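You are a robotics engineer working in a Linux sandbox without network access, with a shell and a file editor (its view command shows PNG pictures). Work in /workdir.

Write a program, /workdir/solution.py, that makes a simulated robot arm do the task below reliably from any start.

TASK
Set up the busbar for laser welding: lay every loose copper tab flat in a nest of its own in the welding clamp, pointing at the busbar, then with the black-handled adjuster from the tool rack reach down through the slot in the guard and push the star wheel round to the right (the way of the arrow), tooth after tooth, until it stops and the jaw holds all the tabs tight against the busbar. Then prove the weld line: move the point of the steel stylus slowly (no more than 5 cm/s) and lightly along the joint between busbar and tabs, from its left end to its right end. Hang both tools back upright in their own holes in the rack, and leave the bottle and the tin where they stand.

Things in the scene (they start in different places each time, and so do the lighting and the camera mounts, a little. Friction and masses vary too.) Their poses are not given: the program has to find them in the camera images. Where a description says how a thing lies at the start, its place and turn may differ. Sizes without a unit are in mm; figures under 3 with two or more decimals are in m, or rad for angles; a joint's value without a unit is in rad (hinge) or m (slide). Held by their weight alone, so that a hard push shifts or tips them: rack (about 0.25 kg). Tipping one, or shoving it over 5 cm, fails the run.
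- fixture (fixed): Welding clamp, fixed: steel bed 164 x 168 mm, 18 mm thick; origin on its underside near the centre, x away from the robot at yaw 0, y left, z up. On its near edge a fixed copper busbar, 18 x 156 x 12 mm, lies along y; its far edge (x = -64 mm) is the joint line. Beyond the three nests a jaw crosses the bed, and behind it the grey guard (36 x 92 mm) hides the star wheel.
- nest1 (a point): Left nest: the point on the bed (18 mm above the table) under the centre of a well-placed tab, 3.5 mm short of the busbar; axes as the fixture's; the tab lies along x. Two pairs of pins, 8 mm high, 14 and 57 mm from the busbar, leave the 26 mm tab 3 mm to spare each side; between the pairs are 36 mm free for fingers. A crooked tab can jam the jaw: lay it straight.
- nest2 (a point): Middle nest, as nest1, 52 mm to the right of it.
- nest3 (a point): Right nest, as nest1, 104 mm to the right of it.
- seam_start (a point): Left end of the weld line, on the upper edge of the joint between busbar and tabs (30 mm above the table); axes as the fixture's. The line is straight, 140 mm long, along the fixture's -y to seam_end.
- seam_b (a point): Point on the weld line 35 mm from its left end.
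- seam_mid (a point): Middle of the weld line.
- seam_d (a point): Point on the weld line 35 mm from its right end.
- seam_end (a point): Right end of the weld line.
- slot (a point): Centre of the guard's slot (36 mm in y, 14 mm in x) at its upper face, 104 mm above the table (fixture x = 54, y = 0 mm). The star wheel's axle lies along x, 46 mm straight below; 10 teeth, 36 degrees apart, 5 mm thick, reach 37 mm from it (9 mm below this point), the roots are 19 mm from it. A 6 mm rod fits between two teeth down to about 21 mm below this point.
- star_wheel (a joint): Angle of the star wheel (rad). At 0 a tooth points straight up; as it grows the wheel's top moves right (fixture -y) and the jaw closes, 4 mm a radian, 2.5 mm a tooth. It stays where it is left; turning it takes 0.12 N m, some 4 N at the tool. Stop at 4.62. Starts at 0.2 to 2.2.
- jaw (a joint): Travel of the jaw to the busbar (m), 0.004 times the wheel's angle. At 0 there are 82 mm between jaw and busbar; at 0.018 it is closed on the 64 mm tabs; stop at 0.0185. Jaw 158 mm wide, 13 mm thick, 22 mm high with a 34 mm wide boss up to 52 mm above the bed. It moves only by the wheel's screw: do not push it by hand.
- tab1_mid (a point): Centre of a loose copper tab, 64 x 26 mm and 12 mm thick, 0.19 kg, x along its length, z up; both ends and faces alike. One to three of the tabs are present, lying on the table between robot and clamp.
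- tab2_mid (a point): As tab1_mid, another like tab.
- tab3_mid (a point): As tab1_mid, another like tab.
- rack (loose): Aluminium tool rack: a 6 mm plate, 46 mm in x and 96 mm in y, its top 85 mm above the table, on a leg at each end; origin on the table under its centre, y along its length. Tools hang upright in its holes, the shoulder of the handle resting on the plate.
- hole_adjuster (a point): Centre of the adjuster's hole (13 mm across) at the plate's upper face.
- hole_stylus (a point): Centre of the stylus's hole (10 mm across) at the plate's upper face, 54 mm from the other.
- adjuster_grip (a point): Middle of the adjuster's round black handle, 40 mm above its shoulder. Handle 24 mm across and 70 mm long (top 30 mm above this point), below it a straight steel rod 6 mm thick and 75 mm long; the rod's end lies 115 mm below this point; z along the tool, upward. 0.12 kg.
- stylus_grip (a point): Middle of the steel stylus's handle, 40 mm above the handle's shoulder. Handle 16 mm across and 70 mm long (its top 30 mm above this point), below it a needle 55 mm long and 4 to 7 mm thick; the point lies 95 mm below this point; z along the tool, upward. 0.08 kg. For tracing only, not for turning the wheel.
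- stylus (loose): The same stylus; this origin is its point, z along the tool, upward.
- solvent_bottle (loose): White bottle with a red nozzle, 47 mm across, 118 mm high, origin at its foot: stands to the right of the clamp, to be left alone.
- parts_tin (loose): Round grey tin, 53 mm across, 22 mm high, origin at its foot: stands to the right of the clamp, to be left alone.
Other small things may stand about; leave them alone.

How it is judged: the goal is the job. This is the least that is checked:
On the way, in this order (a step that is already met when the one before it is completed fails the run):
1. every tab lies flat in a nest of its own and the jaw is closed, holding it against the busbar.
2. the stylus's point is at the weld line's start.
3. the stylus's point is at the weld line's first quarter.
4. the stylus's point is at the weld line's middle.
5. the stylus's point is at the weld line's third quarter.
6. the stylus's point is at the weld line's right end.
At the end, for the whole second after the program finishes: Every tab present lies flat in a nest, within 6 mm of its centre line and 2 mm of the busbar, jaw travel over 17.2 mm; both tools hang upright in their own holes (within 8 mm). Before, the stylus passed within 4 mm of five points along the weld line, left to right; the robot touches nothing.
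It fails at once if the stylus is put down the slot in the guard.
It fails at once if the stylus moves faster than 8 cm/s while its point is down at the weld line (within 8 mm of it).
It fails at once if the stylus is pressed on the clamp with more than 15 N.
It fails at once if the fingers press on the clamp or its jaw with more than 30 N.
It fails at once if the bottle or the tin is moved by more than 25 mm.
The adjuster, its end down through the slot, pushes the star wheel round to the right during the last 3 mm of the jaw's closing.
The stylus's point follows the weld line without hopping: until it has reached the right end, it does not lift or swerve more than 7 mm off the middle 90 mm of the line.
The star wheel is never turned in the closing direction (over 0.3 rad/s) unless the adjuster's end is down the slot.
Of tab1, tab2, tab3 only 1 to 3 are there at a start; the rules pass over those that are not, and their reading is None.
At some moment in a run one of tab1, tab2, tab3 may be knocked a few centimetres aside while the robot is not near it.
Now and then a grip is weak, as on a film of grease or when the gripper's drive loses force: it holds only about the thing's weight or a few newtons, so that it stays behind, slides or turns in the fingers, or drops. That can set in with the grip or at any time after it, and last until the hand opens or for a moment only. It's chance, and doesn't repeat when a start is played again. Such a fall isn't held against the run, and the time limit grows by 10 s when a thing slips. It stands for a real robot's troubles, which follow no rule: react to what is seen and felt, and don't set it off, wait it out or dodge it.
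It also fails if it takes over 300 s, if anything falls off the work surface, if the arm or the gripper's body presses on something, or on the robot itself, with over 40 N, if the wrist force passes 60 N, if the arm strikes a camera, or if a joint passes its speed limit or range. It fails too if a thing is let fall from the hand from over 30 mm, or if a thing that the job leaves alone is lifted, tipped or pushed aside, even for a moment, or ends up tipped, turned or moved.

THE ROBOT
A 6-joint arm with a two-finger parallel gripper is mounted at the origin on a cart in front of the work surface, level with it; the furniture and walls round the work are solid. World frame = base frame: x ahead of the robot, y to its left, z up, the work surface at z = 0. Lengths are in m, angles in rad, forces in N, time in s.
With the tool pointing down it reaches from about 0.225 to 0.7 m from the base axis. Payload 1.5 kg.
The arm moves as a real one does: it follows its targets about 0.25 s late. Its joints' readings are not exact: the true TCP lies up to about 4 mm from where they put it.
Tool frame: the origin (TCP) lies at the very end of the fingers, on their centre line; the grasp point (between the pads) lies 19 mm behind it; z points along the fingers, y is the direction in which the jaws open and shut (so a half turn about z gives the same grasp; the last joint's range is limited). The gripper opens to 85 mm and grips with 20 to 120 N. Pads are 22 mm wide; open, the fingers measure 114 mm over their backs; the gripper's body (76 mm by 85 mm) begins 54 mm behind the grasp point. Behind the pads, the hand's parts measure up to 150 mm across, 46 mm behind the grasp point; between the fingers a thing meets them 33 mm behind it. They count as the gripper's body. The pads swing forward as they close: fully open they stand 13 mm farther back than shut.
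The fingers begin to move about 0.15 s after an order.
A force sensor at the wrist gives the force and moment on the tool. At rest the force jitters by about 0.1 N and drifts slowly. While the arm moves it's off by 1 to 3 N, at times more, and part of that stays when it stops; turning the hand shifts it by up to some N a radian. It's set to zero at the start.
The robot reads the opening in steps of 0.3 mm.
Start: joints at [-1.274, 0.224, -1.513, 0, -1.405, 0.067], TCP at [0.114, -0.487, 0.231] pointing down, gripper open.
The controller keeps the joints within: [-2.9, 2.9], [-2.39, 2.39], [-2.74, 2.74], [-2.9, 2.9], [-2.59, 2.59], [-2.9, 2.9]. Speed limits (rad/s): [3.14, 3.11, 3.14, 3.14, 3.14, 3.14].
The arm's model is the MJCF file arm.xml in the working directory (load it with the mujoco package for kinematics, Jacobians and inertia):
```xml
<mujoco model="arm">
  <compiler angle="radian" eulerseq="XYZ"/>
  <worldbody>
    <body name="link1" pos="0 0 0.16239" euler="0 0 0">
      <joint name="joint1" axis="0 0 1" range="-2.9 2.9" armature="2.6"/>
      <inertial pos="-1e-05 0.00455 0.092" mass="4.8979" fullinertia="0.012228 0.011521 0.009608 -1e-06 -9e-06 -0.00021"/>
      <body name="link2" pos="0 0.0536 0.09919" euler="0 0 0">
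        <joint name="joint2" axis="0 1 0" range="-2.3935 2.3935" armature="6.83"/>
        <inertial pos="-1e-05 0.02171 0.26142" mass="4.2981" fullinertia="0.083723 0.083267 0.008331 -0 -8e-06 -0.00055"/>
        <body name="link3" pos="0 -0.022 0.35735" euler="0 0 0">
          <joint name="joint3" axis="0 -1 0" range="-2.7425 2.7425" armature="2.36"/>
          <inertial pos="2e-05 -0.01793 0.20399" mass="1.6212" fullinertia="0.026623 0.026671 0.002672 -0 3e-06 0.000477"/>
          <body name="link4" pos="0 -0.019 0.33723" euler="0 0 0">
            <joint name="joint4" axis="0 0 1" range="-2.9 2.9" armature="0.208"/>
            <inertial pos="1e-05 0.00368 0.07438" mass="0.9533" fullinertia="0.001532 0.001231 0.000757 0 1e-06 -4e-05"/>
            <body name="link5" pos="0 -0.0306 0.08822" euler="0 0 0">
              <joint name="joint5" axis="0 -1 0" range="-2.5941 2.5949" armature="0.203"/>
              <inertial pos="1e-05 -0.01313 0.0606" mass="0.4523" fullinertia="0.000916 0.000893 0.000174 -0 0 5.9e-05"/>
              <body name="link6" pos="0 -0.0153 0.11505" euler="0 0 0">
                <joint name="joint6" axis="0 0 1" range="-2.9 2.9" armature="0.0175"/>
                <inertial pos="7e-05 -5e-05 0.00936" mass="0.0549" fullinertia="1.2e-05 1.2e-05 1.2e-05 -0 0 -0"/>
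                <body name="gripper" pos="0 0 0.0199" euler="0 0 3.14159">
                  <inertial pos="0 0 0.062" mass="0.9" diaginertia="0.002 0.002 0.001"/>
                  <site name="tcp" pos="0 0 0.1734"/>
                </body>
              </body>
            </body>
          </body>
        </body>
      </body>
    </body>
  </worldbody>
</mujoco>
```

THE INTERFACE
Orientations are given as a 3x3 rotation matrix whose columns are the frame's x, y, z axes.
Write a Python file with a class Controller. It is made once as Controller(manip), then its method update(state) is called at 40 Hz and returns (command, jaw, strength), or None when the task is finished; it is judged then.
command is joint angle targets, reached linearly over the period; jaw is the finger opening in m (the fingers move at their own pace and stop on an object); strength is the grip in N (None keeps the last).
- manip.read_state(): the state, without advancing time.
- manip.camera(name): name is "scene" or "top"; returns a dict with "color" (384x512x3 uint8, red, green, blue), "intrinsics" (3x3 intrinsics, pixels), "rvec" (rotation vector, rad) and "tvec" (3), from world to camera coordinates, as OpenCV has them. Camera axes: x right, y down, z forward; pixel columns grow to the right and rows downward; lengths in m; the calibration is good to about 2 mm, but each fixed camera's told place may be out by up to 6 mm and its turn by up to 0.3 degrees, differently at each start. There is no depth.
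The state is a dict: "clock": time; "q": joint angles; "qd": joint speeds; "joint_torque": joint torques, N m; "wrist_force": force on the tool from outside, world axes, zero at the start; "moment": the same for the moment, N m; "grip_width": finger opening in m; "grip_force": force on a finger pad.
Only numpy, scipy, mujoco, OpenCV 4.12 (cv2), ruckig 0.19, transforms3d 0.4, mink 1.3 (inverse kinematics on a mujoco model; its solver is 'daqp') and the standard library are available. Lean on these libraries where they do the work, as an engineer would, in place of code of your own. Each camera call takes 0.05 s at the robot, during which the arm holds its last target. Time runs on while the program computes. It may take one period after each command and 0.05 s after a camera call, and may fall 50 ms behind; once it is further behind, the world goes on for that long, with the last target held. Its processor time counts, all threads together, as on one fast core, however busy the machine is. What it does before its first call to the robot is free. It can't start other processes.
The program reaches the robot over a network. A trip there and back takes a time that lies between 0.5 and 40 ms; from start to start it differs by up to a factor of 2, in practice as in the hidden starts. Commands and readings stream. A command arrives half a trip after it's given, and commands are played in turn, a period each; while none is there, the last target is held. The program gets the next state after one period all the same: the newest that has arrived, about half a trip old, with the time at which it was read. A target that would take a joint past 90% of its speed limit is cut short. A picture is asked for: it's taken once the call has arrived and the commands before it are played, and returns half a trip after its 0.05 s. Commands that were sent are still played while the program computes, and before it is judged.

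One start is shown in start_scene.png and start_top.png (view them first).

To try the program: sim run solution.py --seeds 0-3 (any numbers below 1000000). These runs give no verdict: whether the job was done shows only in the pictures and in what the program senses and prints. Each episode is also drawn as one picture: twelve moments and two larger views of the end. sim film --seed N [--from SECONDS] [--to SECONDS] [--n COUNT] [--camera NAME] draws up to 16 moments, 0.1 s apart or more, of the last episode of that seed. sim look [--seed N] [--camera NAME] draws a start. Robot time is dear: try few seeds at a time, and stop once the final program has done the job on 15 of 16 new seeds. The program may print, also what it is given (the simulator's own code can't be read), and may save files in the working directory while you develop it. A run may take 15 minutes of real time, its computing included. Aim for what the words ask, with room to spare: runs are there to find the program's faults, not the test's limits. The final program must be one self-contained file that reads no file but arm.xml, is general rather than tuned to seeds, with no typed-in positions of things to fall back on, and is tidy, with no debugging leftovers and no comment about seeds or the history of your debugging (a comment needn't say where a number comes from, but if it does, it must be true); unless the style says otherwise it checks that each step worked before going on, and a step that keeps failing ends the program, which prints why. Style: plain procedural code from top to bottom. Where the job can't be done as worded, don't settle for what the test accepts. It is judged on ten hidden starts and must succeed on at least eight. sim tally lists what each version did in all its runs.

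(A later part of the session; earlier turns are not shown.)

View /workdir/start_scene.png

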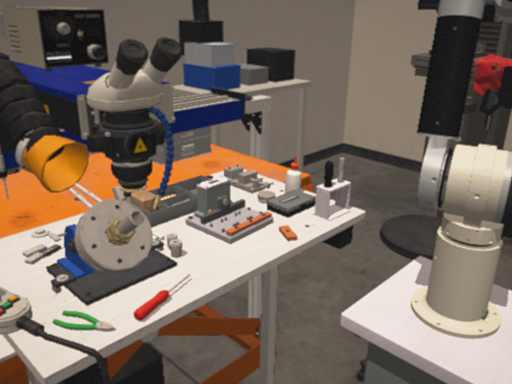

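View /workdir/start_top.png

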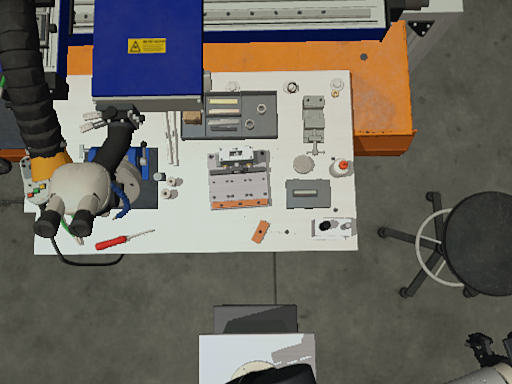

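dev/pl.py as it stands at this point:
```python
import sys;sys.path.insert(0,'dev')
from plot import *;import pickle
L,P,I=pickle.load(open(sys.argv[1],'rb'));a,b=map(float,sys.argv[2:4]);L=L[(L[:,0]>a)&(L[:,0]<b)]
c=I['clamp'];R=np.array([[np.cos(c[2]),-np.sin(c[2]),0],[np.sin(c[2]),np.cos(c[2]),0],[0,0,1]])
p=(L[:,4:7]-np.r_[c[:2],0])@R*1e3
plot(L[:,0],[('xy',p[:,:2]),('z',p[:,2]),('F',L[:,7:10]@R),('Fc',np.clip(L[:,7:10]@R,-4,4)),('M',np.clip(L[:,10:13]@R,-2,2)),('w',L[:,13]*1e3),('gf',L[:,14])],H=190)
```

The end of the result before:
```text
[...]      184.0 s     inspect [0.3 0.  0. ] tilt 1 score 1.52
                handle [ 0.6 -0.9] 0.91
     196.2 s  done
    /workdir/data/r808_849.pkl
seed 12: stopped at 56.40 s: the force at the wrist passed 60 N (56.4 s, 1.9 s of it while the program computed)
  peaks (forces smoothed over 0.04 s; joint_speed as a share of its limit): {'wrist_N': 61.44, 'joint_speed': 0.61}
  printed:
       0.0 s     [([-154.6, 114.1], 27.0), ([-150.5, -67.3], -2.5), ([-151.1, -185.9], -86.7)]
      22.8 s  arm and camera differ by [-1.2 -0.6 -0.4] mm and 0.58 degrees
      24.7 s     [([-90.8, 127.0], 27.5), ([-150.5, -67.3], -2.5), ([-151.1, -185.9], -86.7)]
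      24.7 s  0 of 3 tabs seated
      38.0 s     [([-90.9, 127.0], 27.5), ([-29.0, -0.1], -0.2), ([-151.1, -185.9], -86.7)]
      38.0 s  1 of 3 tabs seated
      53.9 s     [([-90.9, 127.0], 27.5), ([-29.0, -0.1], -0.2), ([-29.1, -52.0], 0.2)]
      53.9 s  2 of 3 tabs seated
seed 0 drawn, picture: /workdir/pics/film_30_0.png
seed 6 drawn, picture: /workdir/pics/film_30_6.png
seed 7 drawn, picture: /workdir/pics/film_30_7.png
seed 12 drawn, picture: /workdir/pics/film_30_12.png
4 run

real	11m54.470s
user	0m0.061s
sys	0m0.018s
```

```bash
cd /workdir; sim film --seed 12 --from 54 --to 56.4 --n 8 --camera scene; sim film --seed 0 --from 48 --to 63 --n 16 --camera top; python dev/pl.py data/r553_243.pkl 38 90; python - <<'E'
import pickle,cv2,numpy as np
L,P,I=pickle.load(open('data/r854_921.pkl','rb'))
cv2.imwrite('/tmp/a.png',np.hstack([cv2.resize(p[4]['color'][120:290,170:380,::-1],None,fx=4,fy=4,interpolation=cv2.INTER_CUBIC) for p in P[-2:]]))
E
```

View /tmp/a.png

View /workdir/pics/film_30_12.png

View /tmp/p.png

```text
picture: /workdir/pics/part_1_12.png
picture: /workdir/pics/part_2_0.png
```

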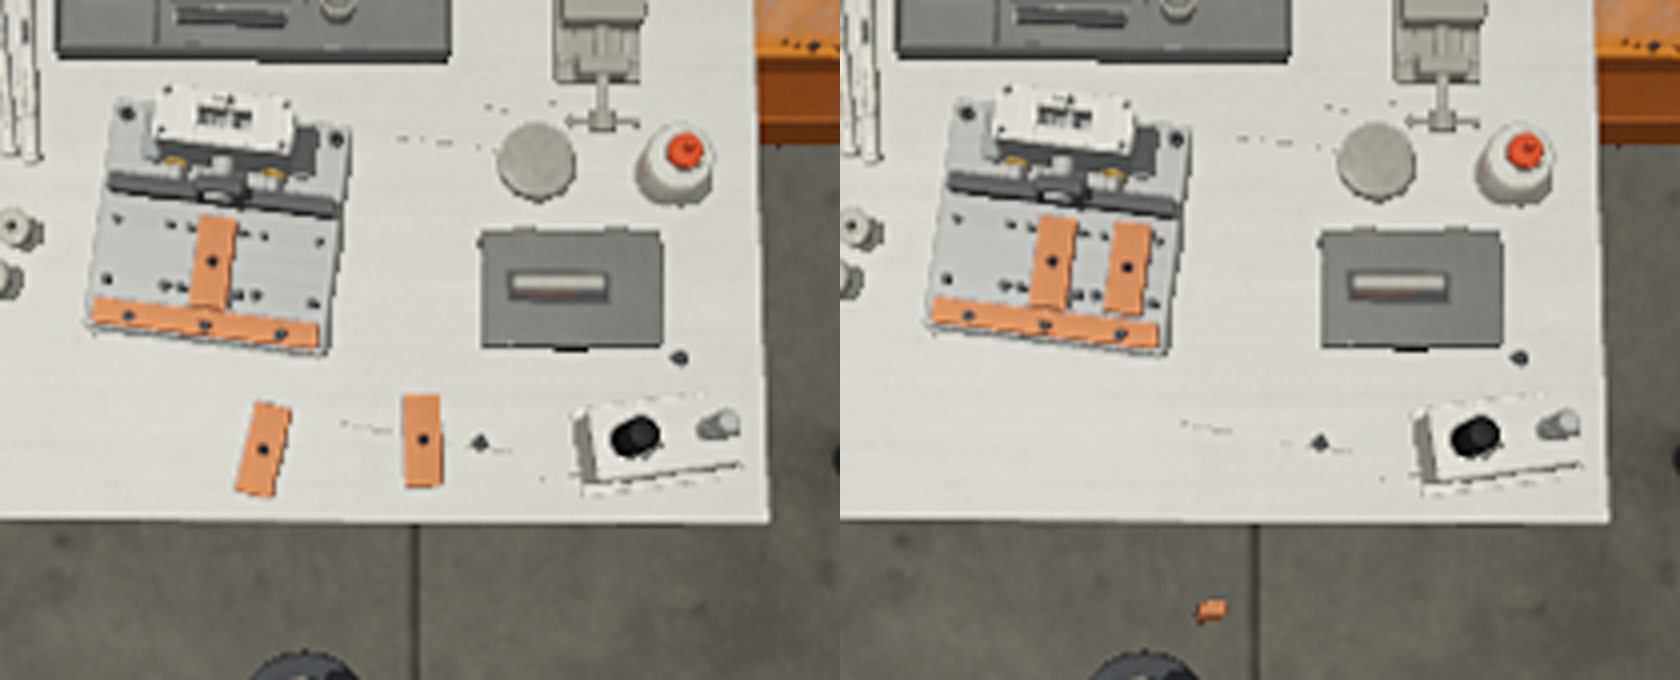

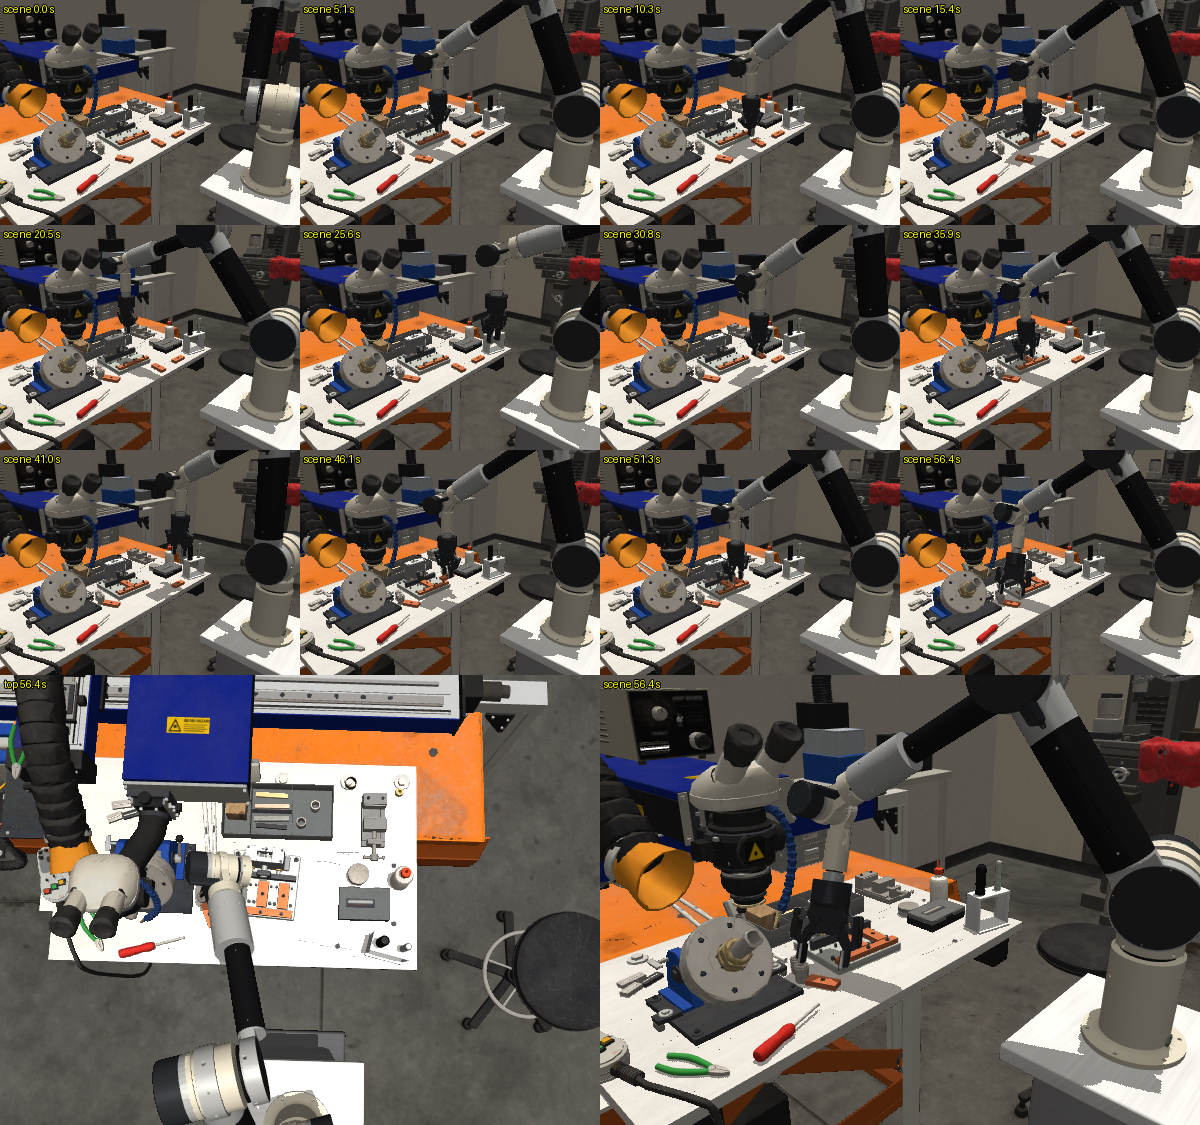

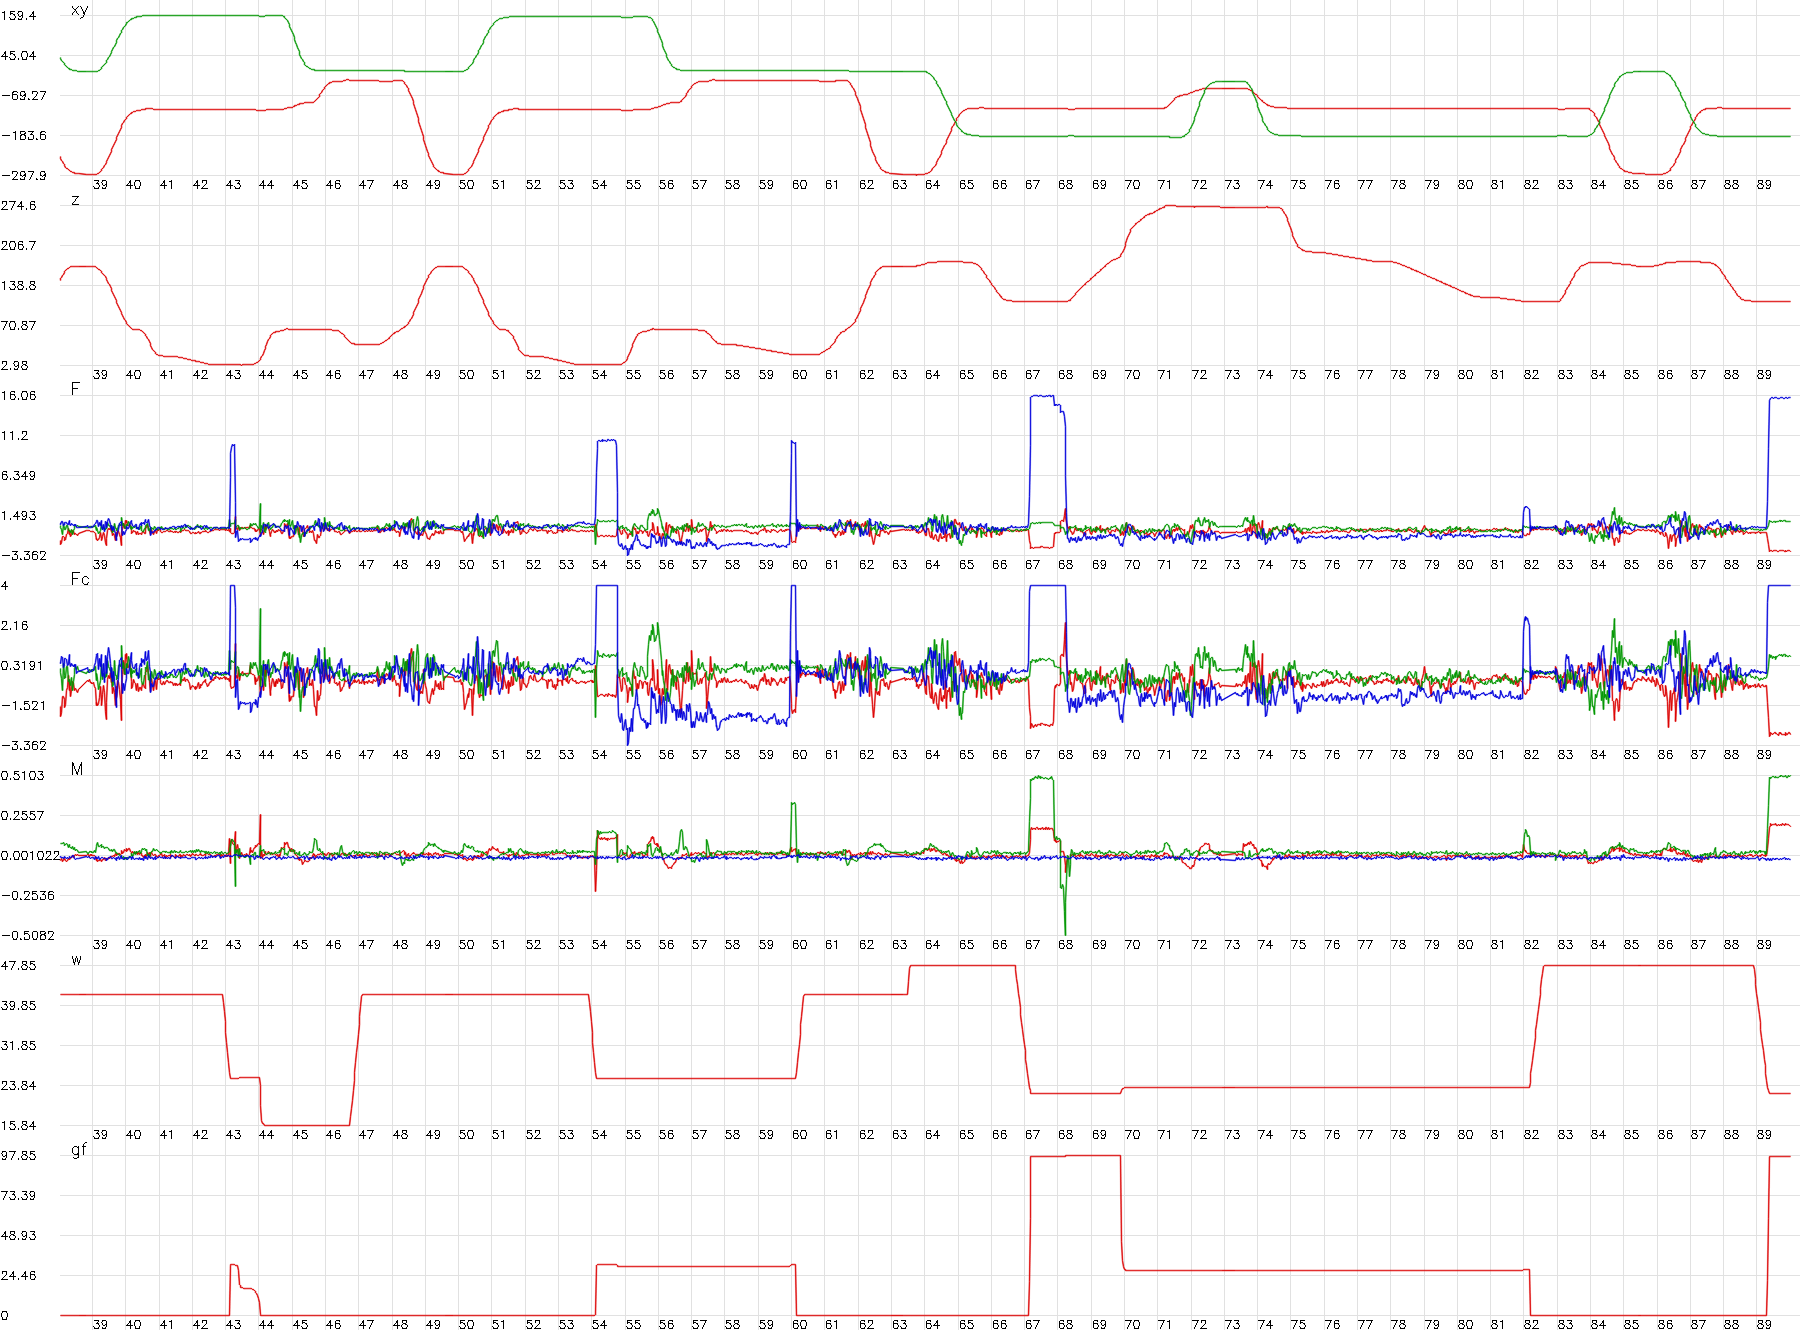

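View /workdir/pics/part_2_0.png

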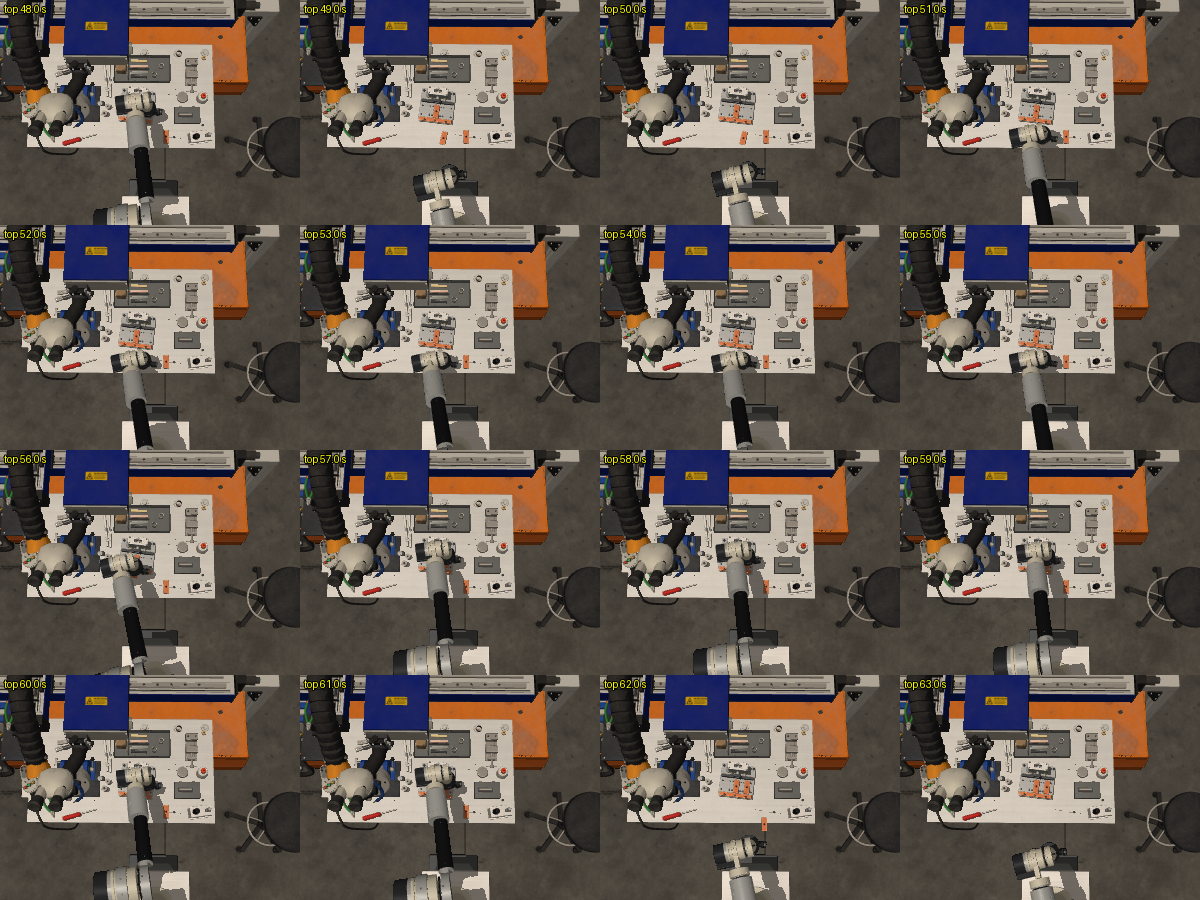

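```bash
cd /workdir; sim film --seed 0 --from 61.3 --to 62.1 --n 9 --camera scene; python dev/pl.py data/r854_921.pkl 58 63
```

View /workdir/pics/part_3_0.png

View /tmp/p.png

```text
picture: /workdir/pics/part_3_0.png
```

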